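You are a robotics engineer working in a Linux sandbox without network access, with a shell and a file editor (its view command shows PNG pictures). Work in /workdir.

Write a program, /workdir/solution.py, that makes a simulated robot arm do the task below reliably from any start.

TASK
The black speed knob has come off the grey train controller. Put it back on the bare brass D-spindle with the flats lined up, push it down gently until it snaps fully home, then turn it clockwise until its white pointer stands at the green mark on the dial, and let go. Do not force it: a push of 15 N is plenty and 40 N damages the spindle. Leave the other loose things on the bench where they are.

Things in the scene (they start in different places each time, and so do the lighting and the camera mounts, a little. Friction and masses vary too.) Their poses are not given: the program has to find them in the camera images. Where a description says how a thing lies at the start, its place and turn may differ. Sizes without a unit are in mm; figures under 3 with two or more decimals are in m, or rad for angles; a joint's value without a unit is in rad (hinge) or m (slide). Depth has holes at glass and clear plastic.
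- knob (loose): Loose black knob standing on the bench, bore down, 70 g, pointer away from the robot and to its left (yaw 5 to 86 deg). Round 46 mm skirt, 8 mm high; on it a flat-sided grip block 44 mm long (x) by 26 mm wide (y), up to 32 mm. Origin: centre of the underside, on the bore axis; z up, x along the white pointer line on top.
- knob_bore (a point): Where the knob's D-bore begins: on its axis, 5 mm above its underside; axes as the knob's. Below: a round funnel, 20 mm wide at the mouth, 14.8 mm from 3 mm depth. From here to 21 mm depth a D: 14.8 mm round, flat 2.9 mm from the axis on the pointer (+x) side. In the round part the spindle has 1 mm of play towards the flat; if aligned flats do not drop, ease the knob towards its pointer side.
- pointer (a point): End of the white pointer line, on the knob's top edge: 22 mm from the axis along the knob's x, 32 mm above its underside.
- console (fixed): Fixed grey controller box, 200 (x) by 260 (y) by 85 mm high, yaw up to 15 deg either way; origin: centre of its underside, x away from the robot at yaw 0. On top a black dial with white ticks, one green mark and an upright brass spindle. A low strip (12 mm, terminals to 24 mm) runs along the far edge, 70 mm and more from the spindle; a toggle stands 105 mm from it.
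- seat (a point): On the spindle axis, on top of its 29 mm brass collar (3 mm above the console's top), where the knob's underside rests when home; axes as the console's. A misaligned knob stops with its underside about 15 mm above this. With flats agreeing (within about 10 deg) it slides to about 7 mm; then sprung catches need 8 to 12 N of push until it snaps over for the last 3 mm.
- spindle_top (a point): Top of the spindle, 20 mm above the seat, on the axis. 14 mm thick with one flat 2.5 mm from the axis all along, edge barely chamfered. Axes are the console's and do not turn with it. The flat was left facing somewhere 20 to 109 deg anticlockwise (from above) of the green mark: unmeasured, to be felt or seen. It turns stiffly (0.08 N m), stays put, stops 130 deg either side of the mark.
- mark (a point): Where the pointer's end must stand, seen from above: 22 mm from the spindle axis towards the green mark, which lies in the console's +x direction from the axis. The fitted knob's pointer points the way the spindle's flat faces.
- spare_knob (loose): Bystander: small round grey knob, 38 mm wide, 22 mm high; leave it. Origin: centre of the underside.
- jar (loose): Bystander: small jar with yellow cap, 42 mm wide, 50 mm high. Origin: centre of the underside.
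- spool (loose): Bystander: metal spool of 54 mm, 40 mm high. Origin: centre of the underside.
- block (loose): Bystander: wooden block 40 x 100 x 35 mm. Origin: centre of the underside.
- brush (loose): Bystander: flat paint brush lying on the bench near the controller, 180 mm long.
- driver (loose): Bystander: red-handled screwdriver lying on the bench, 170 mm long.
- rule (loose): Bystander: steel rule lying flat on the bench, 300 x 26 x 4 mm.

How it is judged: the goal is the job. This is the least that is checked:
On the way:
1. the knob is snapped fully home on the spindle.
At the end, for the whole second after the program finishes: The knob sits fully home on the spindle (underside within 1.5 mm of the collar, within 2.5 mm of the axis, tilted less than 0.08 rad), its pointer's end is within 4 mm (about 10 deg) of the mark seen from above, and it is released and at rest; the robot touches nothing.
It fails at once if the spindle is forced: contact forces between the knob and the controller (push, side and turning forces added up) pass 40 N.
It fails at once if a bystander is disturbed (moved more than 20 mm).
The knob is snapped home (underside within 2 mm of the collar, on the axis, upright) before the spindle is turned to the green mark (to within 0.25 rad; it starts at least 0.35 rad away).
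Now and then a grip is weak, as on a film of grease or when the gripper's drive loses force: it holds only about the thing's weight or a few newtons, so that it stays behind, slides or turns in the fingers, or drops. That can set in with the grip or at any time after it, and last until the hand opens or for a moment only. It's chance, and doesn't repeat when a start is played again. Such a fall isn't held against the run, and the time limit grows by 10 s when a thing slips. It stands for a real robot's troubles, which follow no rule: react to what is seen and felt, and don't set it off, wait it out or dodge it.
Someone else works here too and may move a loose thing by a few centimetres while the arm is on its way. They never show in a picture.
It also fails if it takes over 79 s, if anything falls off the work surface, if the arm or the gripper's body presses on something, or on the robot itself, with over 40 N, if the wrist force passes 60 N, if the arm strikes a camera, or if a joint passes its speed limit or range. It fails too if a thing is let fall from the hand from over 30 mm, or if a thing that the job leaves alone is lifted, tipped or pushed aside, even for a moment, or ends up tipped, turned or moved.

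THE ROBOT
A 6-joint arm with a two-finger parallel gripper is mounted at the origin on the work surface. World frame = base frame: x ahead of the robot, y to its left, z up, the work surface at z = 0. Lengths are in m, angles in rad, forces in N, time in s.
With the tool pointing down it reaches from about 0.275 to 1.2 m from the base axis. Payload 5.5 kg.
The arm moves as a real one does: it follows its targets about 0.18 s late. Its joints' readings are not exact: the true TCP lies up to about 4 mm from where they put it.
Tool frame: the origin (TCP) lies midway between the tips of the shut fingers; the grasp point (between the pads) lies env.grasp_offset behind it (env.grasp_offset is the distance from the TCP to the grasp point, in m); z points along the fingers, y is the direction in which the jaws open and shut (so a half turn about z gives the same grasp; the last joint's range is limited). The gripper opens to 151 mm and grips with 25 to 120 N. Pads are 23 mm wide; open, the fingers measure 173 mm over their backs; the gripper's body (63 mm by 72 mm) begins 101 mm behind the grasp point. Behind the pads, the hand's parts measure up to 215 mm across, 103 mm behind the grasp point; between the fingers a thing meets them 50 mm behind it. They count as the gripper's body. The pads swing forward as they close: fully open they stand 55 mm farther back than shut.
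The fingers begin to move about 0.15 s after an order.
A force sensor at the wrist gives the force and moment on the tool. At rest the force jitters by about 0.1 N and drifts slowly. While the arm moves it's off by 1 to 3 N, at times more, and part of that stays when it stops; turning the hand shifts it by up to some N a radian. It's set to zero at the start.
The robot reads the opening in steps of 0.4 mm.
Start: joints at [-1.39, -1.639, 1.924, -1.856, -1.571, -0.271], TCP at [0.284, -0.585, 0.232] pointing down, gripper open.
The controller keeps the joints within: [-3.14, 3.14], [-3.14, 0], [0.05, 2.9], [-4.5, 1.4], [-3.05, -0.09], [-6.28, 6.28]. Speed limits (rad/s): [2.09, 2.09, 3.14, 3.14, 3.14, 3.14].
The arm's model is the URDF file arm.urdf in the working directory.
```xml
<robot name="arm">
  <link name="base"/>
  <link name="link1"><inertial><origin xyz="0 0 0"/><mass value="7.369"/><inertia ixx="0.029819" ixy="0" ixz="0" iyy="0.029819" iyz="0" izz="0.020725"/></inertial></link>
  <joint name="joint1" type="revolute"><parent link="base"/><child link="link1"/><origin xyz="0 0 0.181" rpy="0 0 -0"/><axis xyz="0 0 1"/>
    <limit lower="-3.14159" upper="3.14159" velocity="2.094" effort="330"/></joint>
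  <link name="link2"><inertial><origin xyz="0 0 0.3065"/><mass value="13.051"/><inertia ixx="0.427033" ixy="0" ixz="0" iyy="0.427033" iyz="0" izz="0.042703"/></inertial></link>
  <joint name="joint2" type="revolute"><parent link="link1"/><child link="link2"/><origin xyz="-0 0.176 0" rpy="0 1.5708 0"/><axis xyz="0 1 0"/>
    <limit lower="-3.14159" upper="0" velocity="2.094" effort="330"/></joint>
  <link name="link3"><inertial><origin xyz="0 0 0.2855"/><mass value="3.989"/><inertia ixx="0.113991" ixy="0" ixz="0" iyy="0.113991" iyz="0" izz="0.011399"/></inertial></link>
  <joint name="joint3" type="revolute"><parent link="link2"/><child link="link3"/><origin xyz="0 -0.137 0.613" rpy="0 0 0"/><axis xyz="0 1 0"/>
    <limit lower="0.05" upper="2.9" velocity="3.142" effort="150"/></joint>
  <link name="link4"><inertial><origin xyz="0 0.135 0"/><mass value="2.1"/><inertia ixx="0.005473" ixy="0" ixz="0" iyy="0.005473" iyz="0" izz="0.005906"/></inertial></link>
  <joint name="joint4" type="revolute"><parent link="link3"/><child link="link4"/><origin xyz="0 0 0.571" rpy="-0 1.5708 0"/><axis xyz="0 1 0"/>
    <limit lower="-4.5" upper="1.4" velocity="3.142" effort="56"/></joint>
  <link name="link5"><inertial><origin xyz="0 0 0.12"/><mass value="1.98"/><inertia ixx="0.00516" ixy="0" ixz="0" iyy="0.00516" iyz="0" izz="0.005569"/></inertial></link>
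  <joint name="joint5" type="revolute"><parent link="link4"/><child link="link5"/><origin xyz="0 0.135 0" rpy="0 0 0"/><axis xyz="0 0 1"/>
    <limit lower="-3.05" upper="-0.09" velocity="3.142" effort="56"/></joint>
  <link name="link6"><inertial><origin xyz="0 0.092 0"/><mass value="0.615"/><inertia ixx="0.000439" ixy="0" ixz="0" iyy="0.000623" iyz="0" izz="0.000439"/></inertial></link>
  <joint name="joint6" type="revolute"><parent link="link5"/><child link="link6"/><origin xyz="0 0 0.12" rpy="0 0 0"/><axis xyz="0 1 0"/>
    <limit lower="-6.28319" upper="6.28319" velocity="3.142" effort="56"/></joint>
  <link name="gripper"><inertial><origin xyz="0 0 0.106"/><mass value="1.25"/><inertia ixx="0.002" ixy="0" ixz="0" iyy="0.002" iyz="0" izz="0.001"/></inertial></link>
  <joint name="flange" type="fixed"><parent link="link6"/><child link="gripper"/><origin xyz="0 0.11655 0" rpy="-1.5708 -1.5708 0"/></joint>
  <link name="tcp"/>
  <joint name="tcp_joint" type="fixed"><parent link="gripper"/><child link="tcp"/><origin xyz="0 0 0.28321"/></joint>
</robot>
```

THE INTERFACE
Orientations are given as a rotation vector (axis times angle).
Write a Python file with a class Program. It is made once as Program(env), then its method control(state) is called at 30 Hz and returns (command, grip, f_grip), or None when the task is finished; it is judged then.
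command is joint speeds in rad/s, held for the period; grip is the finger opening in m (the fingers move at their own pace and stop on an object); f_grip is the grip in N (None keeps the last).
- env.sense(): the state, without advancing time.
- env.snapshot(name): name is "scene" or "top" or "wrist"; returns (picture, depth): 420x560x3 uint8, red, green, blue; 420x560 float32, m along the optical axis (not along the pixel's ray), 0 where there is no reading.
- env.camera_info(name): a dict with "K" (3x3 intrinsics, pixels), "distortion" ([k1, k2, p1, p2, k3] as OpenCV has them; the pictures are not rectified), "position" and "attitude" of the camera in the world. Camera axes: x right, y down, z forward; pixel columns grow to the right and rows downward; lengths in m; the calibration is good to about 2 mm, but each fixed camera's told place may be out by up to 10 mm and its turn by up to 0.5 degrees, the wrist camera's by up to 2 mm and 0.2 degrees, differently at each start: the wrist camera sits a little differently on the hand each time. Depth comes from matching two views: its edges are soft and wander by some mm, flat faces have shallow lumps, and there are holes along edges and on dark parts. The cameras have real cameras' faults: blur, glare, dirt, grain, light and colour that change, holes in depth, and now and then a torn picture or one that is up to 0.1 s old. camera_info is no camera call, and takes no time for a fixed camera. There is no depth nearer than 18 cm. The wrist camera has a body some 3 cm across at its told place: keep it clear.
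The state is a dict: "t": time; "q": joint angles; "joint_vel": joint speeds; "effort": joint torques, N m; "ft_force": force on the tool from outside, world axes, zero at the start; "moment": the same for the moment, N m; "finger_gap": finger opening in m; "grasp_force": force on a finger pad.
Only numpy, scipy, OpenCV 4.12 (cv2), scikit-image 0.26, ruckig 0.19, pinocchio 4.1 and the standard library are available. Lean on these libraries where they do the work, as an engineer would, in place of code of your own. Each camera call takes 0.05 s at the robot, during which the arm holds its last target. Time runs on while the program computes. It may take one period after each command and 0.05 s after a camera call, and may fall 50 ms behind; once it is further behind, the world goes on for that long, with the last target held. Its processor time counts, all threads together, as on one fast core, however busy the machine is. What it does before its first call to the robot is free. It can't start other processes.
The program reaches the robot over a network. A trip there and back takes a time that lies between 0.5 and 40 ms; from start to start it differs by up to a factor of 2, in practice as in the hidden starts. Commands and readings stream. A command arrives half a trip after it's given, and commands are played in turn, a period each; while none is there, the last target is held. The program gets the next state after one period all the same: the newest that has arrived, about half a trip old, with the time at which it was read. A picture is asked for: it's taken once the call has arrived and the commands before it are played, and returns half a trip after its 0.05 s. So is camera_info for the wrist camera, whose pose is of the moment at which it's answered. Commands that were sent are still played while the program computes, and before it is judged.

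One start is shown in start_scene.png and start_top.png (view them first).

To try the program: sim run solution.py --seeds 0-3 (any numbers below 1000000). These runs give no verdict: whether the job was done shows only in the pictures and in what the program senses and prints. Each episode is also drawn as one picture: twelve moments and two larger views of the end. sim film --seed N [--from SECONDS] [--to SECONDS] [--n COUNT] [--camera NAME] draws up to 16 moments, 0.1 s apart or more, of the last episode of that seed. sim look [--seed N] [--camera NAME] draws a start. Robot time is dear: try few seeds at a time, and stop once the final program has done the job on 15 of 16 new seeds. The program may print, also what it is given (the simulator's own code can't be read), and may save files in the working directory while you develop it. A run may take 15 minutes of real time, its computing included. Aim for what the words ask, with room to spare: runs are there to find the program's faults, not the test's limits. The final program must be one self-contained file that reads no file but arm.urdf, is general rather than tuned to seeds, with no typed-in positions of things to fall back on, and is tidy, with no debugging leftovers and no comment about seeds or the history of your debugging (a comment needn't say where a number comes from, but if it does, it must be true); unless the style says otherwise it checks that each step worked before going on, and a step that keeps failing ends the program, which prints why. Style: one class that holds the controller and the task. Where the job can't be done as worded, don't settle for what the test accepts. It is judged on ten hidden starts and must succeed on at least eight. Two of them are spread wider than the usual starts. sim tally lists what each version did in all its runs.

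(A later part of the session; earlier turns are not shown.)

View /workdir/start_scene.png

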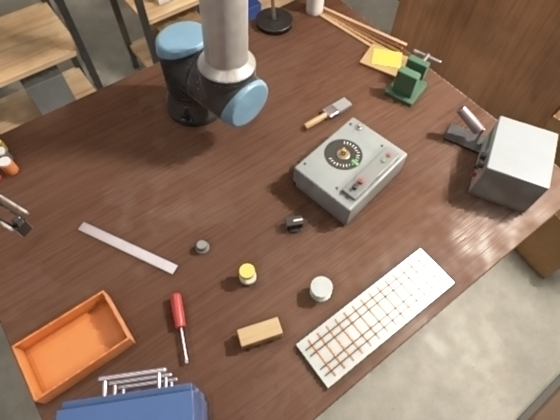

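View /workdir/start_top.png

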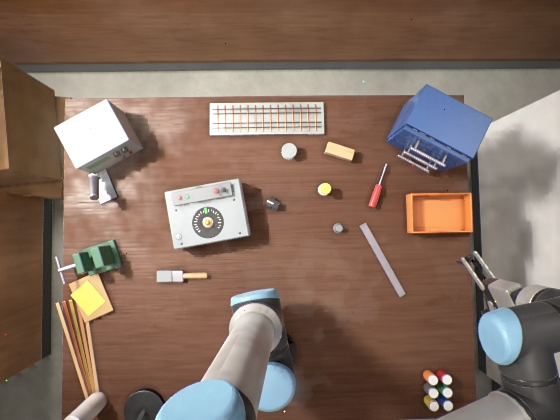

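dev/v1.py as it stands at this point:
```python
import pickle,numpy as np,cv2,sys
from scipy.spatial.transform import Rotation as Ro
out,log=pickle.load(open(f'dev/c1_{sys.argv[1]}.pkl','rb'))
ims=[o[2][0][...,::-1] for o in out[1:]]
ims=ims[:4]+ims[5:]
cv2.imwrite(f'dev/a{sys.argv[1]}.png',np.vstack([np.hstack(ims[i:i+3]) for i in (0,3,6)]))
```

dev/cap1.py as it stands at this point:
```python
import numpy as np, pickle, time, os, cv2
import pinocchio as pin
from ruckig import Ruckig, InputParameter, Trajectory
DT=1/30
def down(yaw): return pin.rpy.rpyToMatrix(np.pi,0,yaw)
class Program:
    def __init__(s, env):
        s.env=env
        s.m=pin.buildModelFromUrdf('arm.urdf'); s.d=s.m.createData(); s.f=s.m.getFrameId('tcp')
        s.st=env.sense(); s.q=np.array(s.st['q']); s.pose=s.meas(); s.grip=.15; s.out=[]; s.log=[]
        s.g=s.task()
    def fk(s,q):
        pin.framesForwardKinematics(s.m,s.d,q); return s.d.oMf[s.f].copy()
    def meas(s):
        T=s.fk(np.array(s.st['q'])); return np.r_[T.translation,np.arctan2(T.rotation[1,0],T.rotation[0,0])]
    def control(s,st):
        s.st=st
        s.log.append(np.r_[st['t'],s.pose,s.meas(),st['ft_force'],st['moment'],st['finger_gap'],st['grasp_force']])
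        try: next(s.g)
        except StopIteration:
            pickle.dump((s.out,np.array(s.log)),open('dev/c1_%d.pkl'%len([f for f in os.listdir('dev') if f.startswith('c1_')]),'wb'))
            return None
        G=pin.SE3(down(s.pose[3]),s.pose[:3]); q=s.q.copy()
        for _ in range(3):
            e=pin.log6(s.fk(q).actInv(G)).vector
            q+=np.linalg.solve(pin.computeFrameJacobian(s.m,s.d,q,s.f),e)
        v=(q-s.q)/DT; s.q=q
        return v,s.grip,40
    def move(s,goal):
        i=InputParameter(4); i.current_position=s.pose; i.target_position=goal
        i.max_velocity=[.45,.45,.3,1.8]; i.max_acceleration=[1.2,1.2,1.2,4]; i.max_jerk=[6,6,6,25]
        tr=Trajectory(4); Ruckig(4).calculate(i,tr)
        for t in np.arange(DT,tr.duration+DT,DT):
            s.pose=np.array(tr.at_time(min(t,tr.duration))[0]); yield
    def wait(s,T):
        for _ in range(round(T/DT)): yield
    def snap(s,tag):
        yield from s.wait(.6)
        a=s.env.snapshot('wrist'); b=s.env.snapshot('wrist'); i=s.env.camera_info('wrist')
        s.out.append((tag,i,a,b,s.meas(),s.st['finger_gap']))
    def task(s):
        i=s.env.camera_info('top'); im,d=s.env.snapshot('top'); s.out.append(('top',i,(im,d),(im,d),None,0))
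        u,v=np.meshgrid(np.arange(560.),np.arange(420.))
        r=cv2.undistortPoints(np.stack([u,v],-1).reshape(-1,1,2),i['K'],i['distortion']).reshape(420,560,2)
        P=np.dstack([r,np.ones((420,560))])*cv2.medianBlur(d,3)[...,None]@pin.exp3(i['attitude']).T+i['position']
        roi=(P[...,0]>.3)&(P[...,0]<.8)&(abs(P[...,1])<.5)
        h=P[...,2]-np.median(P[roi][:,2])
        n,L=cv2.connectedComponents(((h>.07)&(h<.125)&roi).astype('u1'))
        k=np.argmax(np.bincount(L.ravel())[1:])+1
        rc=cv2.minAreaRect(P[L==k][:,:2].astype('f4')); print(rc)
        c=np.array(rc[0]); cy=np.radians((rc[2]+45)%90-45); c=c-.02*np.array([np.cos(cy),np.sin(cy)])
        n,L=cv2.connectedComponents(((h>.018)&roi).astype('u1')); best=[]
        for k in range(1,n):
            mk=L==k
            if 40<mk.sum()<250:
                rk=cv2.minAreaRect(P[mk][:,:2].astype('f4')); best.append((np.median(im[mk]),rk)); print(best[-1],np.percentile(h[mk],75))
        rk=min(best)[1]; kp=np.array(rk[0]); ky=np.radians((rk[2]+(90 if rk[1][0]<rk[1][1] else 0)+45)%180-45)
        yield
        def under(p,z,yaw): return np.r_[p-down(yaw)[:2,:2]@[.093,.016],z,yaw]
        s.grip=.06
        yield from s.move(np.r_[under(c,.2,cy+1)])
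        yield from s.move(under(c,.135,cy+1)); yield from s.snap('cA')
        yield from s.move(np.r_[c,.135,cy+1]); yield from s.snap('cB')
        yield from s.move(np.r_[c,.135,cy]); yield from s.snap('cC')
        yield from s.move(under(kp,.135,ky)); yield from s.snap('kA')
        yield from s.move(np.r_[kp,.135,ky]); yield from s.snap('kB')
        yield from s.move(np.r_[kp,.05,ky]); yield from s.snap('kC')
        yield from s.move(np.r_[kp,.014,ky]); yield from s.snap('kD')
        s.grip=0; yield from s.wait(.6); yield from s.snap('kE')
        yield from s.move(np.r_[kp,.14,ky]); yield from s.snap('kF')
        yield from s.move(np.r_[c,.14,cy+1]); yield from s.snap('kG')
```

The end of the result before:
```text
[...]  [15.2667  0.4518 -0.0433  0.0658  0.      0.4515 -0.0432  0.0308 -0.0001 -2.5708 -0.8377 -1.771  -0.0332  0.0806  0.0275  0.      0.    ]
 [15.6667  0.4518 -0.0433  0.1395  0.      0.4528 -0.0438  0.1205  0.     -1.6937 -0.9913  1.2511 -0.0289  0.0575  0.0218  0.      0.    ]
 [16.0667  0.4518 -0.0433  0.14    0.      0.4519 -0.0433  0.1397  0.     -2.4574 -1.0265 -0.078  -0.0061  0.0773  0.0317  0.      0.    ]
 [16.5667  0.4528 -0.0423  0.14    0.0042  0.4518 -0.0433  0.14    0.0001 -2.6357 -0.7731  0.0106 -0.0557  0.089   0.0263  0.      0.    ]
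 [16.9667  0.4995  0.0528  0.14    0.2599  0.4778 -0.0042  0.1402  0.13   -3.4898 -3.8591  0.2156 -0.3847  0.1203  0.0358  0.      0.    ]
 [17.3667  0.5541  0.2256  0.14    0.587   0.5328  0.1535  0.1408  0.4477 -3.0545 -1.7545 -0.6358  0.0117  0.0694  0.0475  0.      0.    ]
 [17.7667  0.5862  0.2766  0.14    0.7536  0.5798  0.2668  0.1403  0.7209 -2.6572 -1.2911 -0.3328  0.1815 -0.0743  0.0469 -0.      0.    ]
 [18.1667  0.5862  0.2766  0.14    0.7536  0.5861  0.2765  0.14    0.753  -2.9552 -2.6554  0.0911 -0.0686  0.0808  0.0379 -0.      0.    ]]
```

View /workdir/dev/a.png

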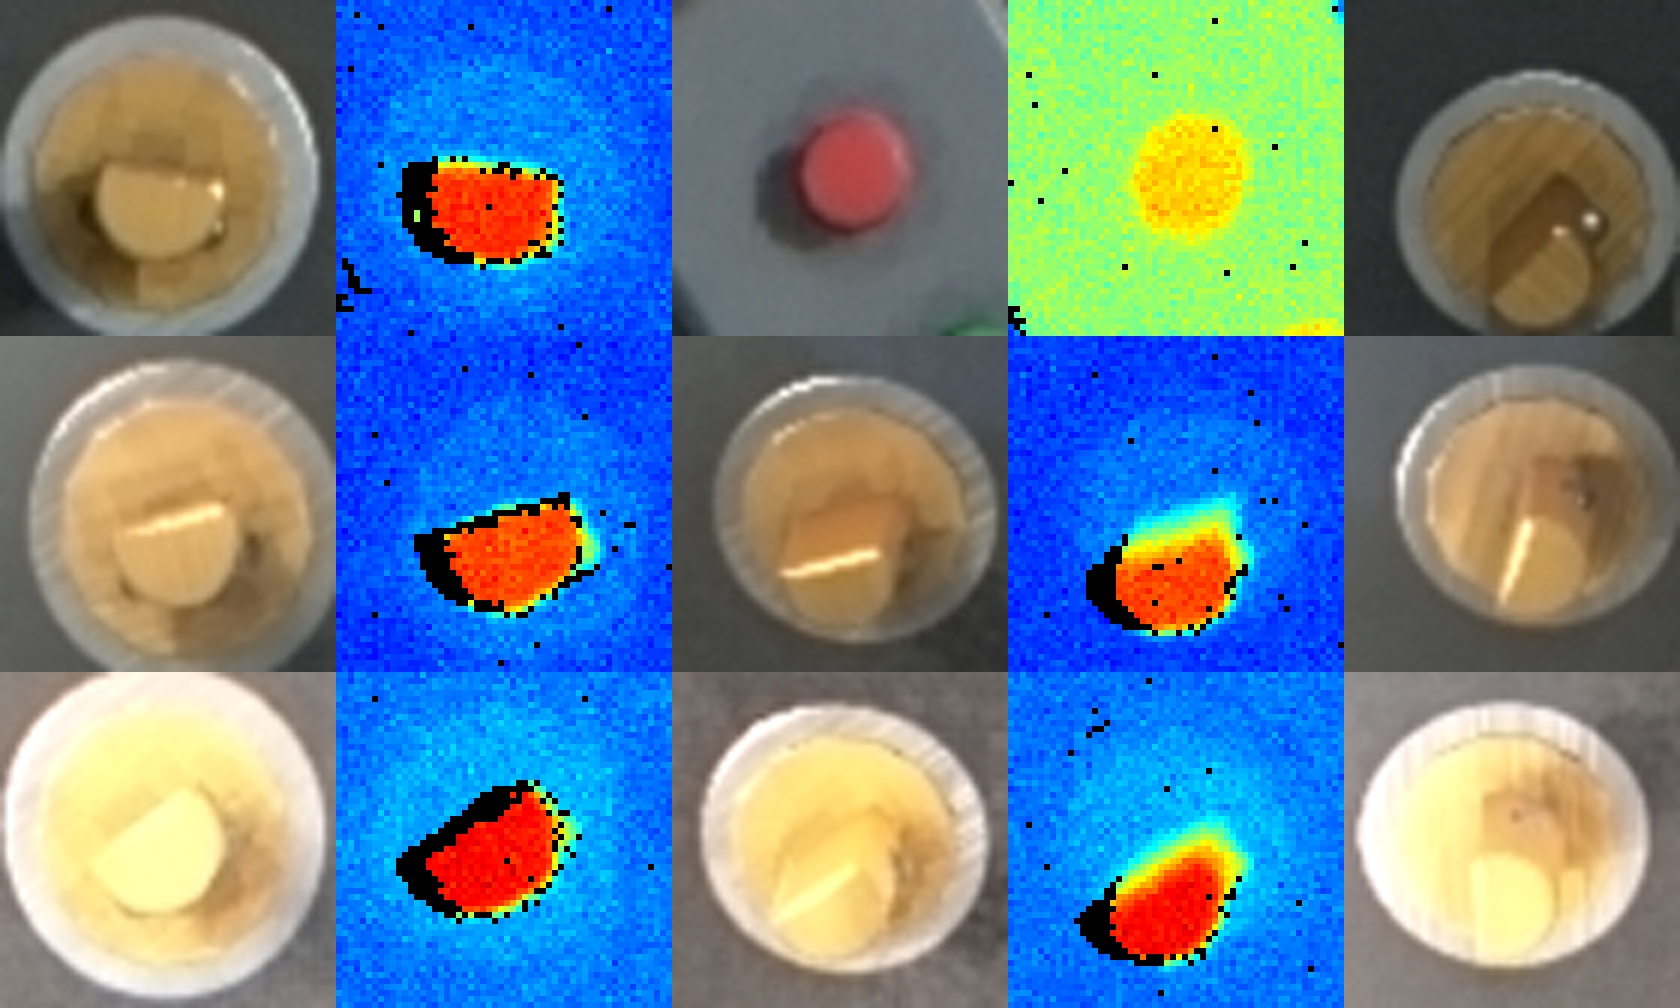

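```bash
cd /workdir; python - <<'E'
s=open('dev/cap1.py').read()
s=s.replace("roi=(P","roi=(cv2.medianBlur(d,3)>0)&(P").replace("; print(best[-1],np.percentile(h[mk],75))","").replace("if 40<mk.sum()<250:","if 60<mk.sum()<140:").replace("c1_","c2_")
a=s.index("        s.grip=.06"); 
s=s[:a]+'''        yield from s.move(np.r_[c,.2,cy])
        yield from s.move(np.r_[c,.125,cy]); yield from s.snap('cC')
        yield from s.move(np.r_[c,.125,cy+1]); yield from s.snap('cB')
        yield from s.move(np.r_[c,.125,cy+1.9]); yield from s.snap('cD')
        yield from s.move(under(c,.125,cy+1.1)); yield from s.snap('cA')
        s.grip=.06
        yield from s.move(np.r_[kp,.135,ky]); yield from s.snap('kB')
        yield from s.move(np.r_[kp,.06,ky]); yield from s.snap('kC')
        yield from s.move(np.r_[kp,.014,ky]); yield from s.snap('kD')
        s.grip=0; yield from s.wait(.6); yield from s.snap('kE')
        yield from s.move(np.r_[kp,.14,ky]); yield from s.snap('kF')
        yield from s.move(np.r_[c,.14,cy+1]); yield from s.snap('kG')
'''
open('dev/cap2.py','w').write(s)
E
sim run dev/cap2.py --seeds 3-5; sed -i 's/c1_/c2_/' dev/v1.py;for k in 0 1 2; do python dev/v1.py $k; done
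```

View /workdir/dev/a0.png

View /workdir/dev/a2.png

```text
seed 3: stopped at 13.48 s: the force at the wrist passed 60 N (13.48 s)
  peaks (forces smoothed over 0.04 s; joint_speed as a share of its limit): {'wrist_N': 74.39, 'joint_speed': 0.5}; upsets: ['knob was moved 25 mm at 1.1 s']
  printed:
    ((0.6163291335105896, 0.22106166183948517), (0.20363235473632812, 0.263084352016449), 3.437025547027588)
seed 4: ran (21.5 s)
  peaks (forces smoothed over 0.04 s; joint_speed as a share of its limit): {'wrist_N': 2.2, 'joint_speed': 0.5}
  printed:
    ((0.6156371235847473, 0.13411180675029755), (0.2691527307033539, 0.2074986696243286), 77.34905242919922)
seed 5: ran (22.47 s)
  peaks (forces smoothed over 0.04 s; joint_speed as a share of its limit): {'wrist_N': 2.03, 'joint_speed': 0.57}
  printed:
    ((0.5323711037635803, 0.2811405658721924), (0.26819542050361633, 0.20439137518405914), 84.46795654296875)
seed 3 drawn, picture: /workdir/pics/film_9_3.png
seed 4 drawn, picture: /workdir/pics/film_9_4.png
seed 5 drawn, picture: /workdir/pics/film_9_5.png
3 run
Traceback (most recent call last):
  File "/workdir/dev/v1.py", line 3, in <module>
    out,log=pickle.load(open(f'dev/c2_{sys.argv[1]}.pkl','rb'))
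                        ~~~~^^^^^^^^^^^^^^^^^^^^^^^^^^^^^^^^^^
FileNotFoundError: [Errno 2] No such file or directory: 'dev/c2_2.pkl'
```

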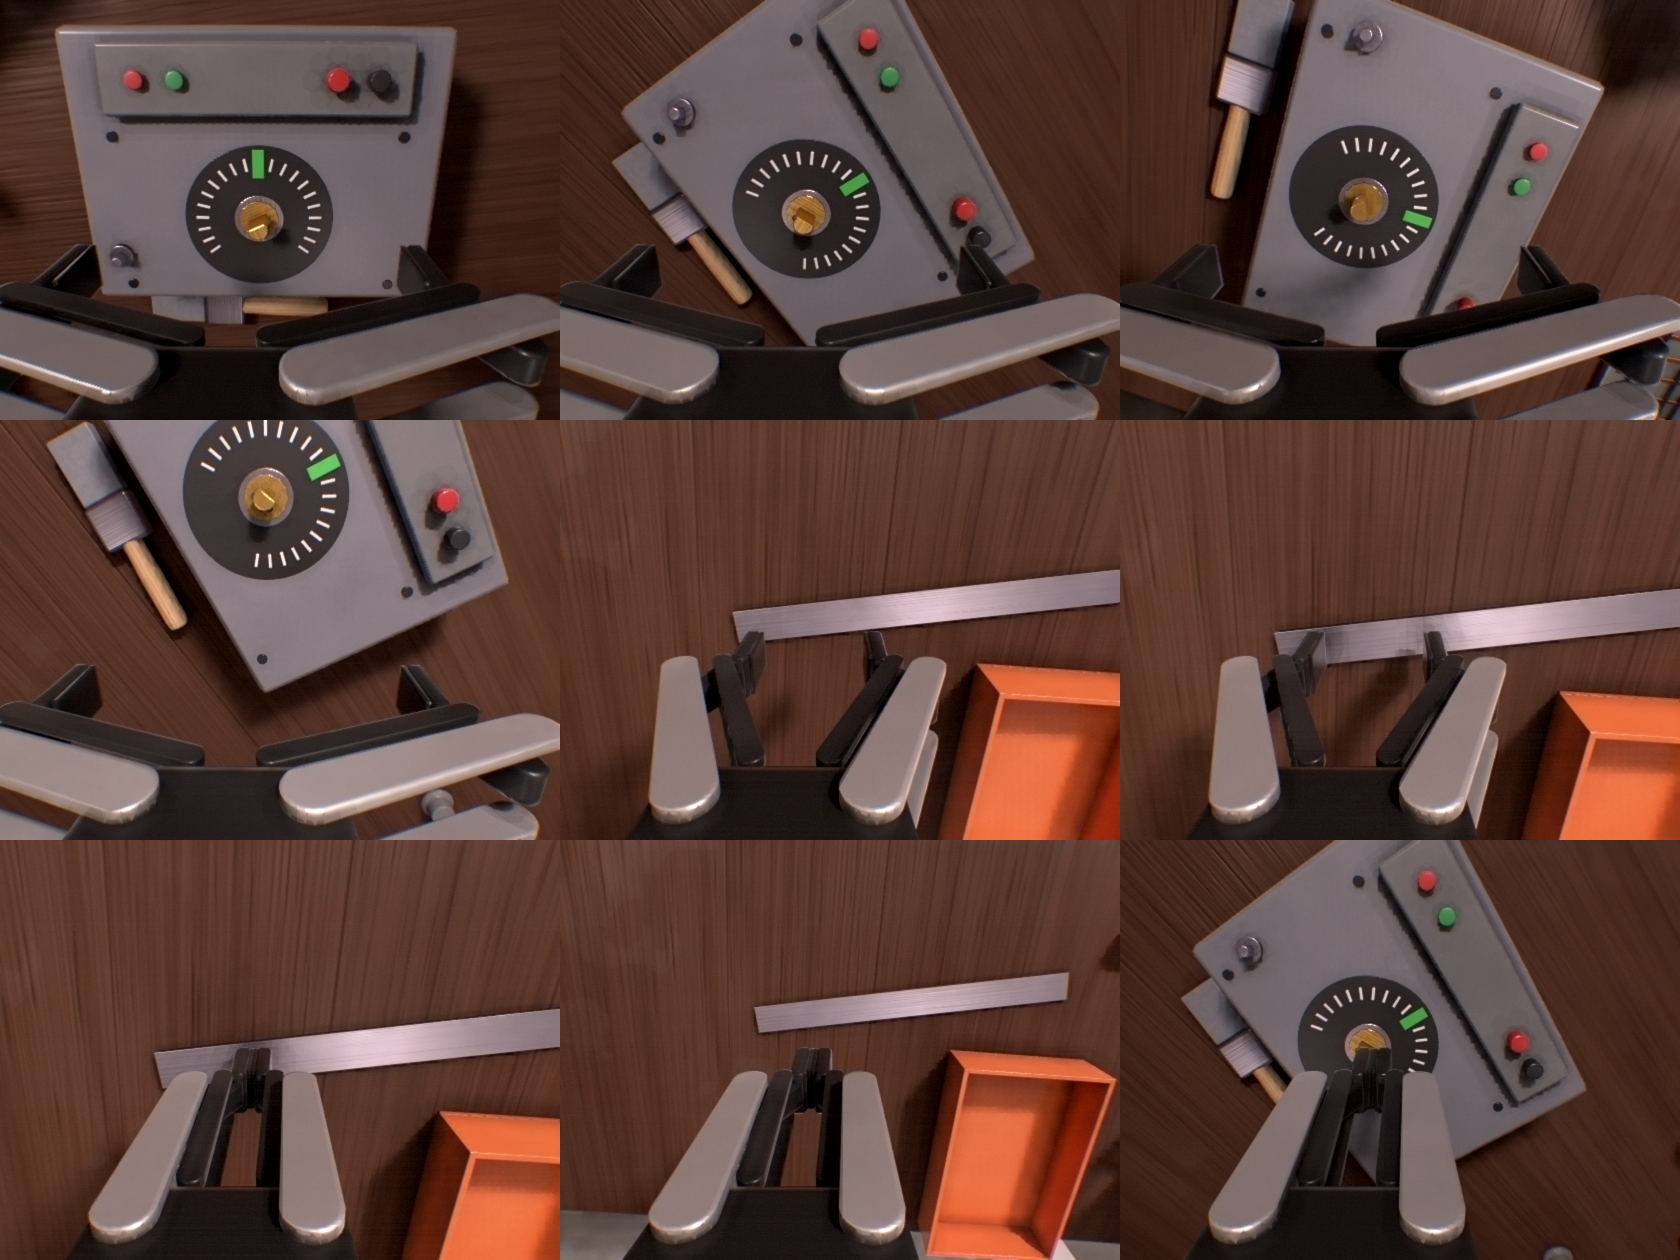

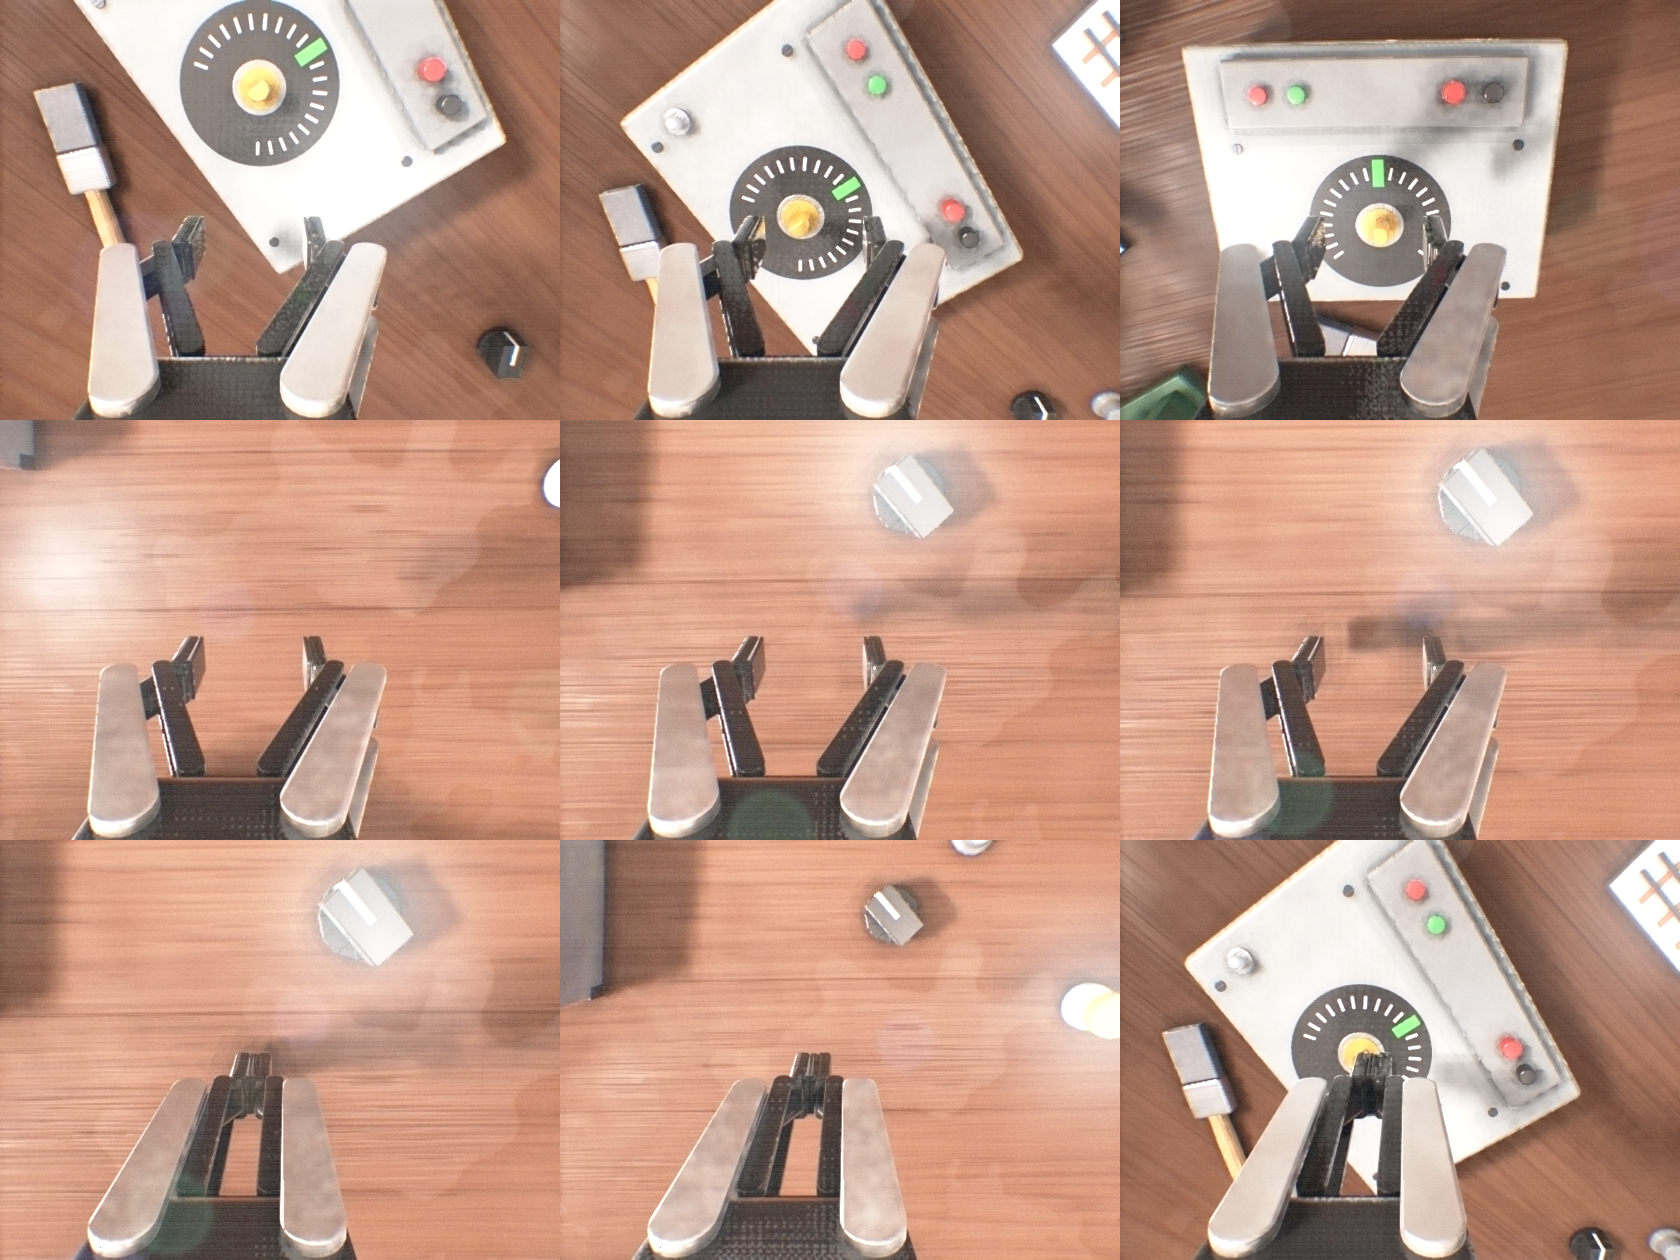

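```bash
cd /workdir; cat > dev/p.py <<'E'
import pickle,numpy as np,cv2,sys,time
from types import SimpleNamespace as NS
import pinocchio as pin
from scipy import ndimage as ndi
from scipy.optimize import least_squares
np.set_printoptions(precision=4,suppress=True,linewidth=200)
def mk(i,frames):
    u,v=np.meshgrid(np.arange(560.),np.arange(420.))
    r=cv2.undistortPoints(np.stack([u,v],-1).reshape(-1,1,2),i['K'],i['distortion']).reshape(420,560,2)
    im=np.mean([f[0] for f in frames],0).astype('f4'); D=np.array([f[1] for f in frames]); n=(D>0).sum(0)
    d=np.where(n>0,D.sum(0)/np.maximum(n,1),np.nan)
    R=pin.exp3(i['attitude'])
    return NS(rgb=im,pts=(np.dstack([r,np.ones((420,560))])*d[...,None]@R.T+i['position']).astype('f4'),R=R,p=i['position'],K=i['K'],dist=i['distortion'])
def proj(v,P):
    c=(P-v.p)@v.R; x=c[...,:2]/c[...,2:]; r2=(x*x).sum(-1,keepdims=True); k1,k2=v.dist[:2]
    return (x*(1+k1*r2+k2*r2*r2)*v.K[[0,1],[0,1]]+v.K[:2,2]).astype('f4')
def samp(v,img,xy,z):
    uv=proj(v,np.concatenate([xy,np.full(xy.shape[:-1]+(1,),z)],-1))
    return cv2.remap(img,uv,None,cv2.INTER_CUBIC,borderMode=cv2.BORDER_REPLICATE)
def grid(c,half,step):
    a=np.arange(-round(half/step),round(half/step)+1)*step
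    return np.stack(np.meshgrid(a,a),-1)+c[:2]
def unit(a): return np.stack([np.cos(a),np.sin(a)],-1)
def dial(v,g):
    r=np.linalg.norm(v.pts[...,:2]-g,axis=-1); z=v.pts[...,2]
    z0=np.median(z[(r<.06)&(z<.12)])
    gray=np.log(v.rgb.mean(-1)+10)
    G=grid(g,.11,.002); k=np.linalg.norm(grid(np.zeros(2),.06,.002),axis=-1)
    o=(k>.054)&(k<.06); i=(k>.022)&(k<.05)
    sc=cv2.filter2D(samp(v,gray,G,z0),-1,(o/o.sum()-i/i.sum()).astype('f4'))
    sc[np.linalg.norm(G-g,axis=-1)>.05]=-9
    c=G.reshape(-1,2)[sc.argmax()]
    r=np.linalg.norm(v.pts[...,:2]-c,axis=-1)
    zd=np.median(z[(r>.025)&(r<.05)&(z<.12)]); zo=np.median(z[(r>.055)&(r<.07)&(z<.12)])
    A=unit(np.radians(np.arange(0,360,3))); rs=np.arange(.048,.058,.0001)
    for it in range(2):
        pr=ndi.gaussian_filter1d(samp(v,v.rgb.mean(-1),c+A[:,None]*rs[:,None],zd),4,axis=1,order=1)
        E=c+A*rs[pr.argmax(1)][:,None]
        f=least_squares(lambda p:np.linalg.norm(E-p[:2],axis=1)-p[2],[*c,.052],loss='cauchy',f_scale=.0003); c=f.x[:2]
    a=np.radians(np.arange(-60,60,.25)); rs=np.arange(.034,.046,.001)
    p=samp(v,v.rgb,c+unit(a)[:,None]*rs[:,None],zd).mean(1); gr=p[:,1]-np.maximum(p[:,0],p[:,2]); 
    m=gr>(gr.max()+np.median(gr))/2
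    return c,zd,zo,f.x[2],np.mean(abs(f.fun)<.0005),a[m].mean(),np.degrees(np.ptp(a[m])),gr.max()
TH=np.radians(np.arange(-180,180,1.))
def flat(v,c,z):
    st=.00025; G=grid(c,.012,st); im=cv2.GaussianBlur(samp(v,v.rgb,G,z),(0,0),1.2)
    gx=cv2.Sobel(im,-1,1,0);gy=cv2.Sobel(im,-1,0,1)
    n=unit(TH)[:,None]; t=unit(TH+np.pi/2)[:,None]
    fl=n*.0024+t*np.linspace(-.0055,.0055,16)[:,None]
    an=unit(TH[:,None]+np.radians(np.linspace(80,280,24)))
    pts=np.concatenate([fl,an*.0068],1); nr=np.concatenate([np.broadcast_to(n,fl.shape),an],1).astype('f4')
    best=[]
    for o in grid(np.zeros(2),.001,.00033).reshape(-1,2):
        uv=((pts+o+.012)/st).astype('f4')
        X=cv2.remap(gx,uv,None,1);Y=cv2.remap(gy,uv,None,1)
        gn=np.linalg.norm(X*nr[...,:1]+Y*nr[...,1:],axis=-1); gt=np.linalg.norm(X*nr[...,1:]-Y*nr[...,:1],axis=-1)
        s=(gn-gt)/(np.hypot(gn,gt)+25)
        best.append(s[:,:16].mean(1)+s[:,16:].mean(1))
    best=np.array(best); 
    return best.max(0),im,grid(np.zeros(2),.001,.00033).reshape(-1,2)[best.max(1).argmax()]
if __name__=='__main__':
    rows=[]
    for fn in ['c1_0','c1_1','c1_2','c2_0','c2_1']:
        out,log=pickle.load(open(f'dev/{fn}.pkl','rb')); g=[o for o in out if o[0]=='cB'][0][4][:2]; S=0; row=[]
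        for tag,i,a,b,pose,gap in out[1:]:
            if tag[0]!='c': continue
            v=mk(i,[a,b]); t=time.time(); r=dial(v,g); t1=time.time()
            s,im,o=flat(v,r[0],r[1]+.0225); S=S+s
            P=v.pts.reshape(-1,3); m=(np.linalg.norm(P[:,:2]-r[0],axis=1)<.012)&(P[:,2]>r[1]+.019)
            Q=P[m][:,:2]; w,V=np.linalg.eigh(np.cov(Q.T)); d=r[0]-Q.mean(0)
            print(fn,tag,r[0],np.array(r[1:]),'flat',np.degrees(TH[s.argmax()]).round(),s.max().round(2),o*1e3,'dep',np.degrees([np.arctan2(V[1,0],V[0,0])%np.pi,np.arctan2(d[1],d[0])]).round(),np.median(P[m][:,2]-r[1]).round(4),round(t1-t,2),round(time.time()-t1,2))
            im=cv2.resize(np.clip(im[...,::-1],0,255).astype('u1'),None,fx=3,fy=3); th=TH[s.argmax()]
            c0=(o+.012+unit(th)*.0024)/.00025*3+1
            for k in (-1,1): cv2.circle(im,tuple((c0+k*unit(th+np.pi/2)*80).astype(int).tolist()),2,(255,0,0),-1)
            row.append(im)
        print('  sum',np.degrees(TH[S.argmax()])); rows.append(np.hstack((row+[im*0])[:4]))
    cv2.imwrite('dev/a.png',np.vstack(rows))
E
python dev/p.py
```

View /workdir/dev/a.png

```text
c1_0 cA [0.4501 0.246 ] [  0.0872   0.0861   0.054    1.       0.2334  11.75   106.0978] flat 60.0 1.23 [0.33 0.33] dep [65. 52.] 0.0217 0.13 0.19
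c1_0 cB [0.4526 0.2249] [ 0.0875  0.0871  0.0518  0.1417  0.7265 11.25   44.7845] flat -95.0 0.26 [ 0.33 -0.33] dep [nan nan] nan 0.15 0.16
c1_0 cC [0.4513 0.2482] [ 0.0874  0.0864  0.054   0.8917  0.2356 12.     83.9645] flat 63.0 1.03 [ 0.66 -0.33] dep [59. 67.] 0.0217 0.09 0.14
  sum 62.0
c1_1 cA [0.5642 0.2734] [  0.0866   0.0856   0.054    1.      -0.1963  11.5    107.5751] flat 61.0 1.37 [0.33 0.33] dep [63. 48.] 0.0216 0.09 0.15
c1_1 cB [0.5645 0.2733] [ 0.0865  0.0855  0.054   0.825  -0.2051 12.     98.1402] flat 63.0 1.22 [0.66 0.99] dep [63. 47.] 0.0215 0.1 0.16
c1_1 cC [0.5638 0.2749] [ 0.0866  0.0857  0.054   0.7583 -0.1942 11.75   89.6102] flat 64.0 1.43 [0.66 0.66] dep [ 65. 110.] 0.0214 0.09 0.15
  sum 64.0
c1_2 cA [0.5685 0.2789] [ 0.0885  0.0874  0.0537  0.9583 -0.2334 13.25   72.5424] flat 79.0 1.39 [0.   0.33] dep [79. 65.] 0.022 0.1 0.16
c1_2 cB [0.5692 0.2788] [ 0.0885  0.0875  0.0537  0.825  -0.2378 13.25   89.5223] flat 79.0 1.01 [-0.66 -0.66] dep [81. 80.] 0.0216 0.09 0.16
c1_2 cC [0.5689 0.2798] [ 0.0885  0.0876  0.0537  0.7833 -0.2313 12.5    89.9574] flat 79.0 1.11 [0.33 0.33] dep [ 79. 119.] 0.0216 0.1 0.16
  sum 79.0
c2_0 cC [0.5025 0.2831] [ 0.085   0.084   0.0541  0.975  -0.0938 12.25   86.8158] flat 18.0 1.42 [0.99 0.  ] dep [18. 10.] 0.0217 0.09 0.16
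c2_0 cB [0.5023 0.2839] [ 0.085   0.084   0.0541  0.9917 -0.1025 12.25   85.2298] flat 19.0 1.44 [0.66 0.33] dep [12. -8.] 0.0219 0.09 0.16
c2_0 cD [0.5018 0.2842] [ 0.0849  0.084   0.0542  0.9917 -0.1047 12.5    89.6524] flat 35.0 0.76 [0.   0.99] dep [12. -4.] 0.022 0.09 0.16
c2_0 cA [0.5023 0.284 ] [  0.085    0.084    0.0541   0.85    -0.1004  11.5    101.1502] flat 18.0 1.38 [0.33 0.  ] dep [18.  9.] 0.022 0.1 0.16
  sum 18.0
c2_1 cC [0.5918 0.1415] [  0.0842   0.0832   0.0541   1.      -0.1942  11.75   122.0078] flat 63.0 1.52 [0.66 0.33] dep [67. 93.] 0.022 0.09 0.15
c2_1 cB [0.5915 0.1408] [  0.0842   0.0831   0.0542   1.      -0.2007  12.5    118.042 ] flat 61.0 1.47 [0.66 0.99] dep [67. 55.] 0.0221 0.1 0.15
c2_1 cD [0.5919 0.1403] [  0.0842   0.0831   0.0542   1.      -0.2029  12.75   119.1207] flat 62.0 1.34 [0.   0.99] dep [56. 33.] 0.0219 0.09 0.15
c2_1 cA [0.5912 0.141 ] [  0.0839   0.083    0.0542   0.8     -0.192   12.     122.2326] flat 63.0 1.57 [0.   0.66] dep [64. 57.] 0.0222 0.1 0.16
  sum 63.0
numpy/lib/_function_base_impl.py:571: RuntimeWarning: Mean of empty slice.
  avg = a.mean(axis, **keepdims_kw)
numpy/_core/_methods.py:136: RuntimeWarning: invalid value encountered in divide
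  ret = um.true_divide(
/workdir/dev/p.py:70: RuntimeWarning: Degrees of freedom <= 0 for slice
  Q=P[m][:,:2]; w,V=np.linalg.eigh(np.cov(Q.T)); d=r[0]-Q.mean(0)
numpy/lib/_function_base_impl.py:2914: RuntimeWarning: divide by zero encountered in divide
  c *= np.true_divide(1, fact)
numpy/lib/_function_base_impl.py:2914: RuntimeWarning: invalid value encountered in multiply
  c *= np.true_divide(1, fact)
/workdir/dev/p.py:70: RuntimeWarning: Mean of empty slice.
  Q=P[m][:,:2]; w,V=np.linalg.eigh(np.cov(Q.T)); d=r[0]-Q.mean(0)
numpy/_core/fromnumeric.py:3860: RuntimeWarning: Mean of empty slice.
  return _methods._mean(a, axis=axis, dtype=dtype,
numpy/_core/_methods.py:144: RuntimeWarning: invalid value encountered in divide
  ret = ret.dtype.type(ret / rcount)
```

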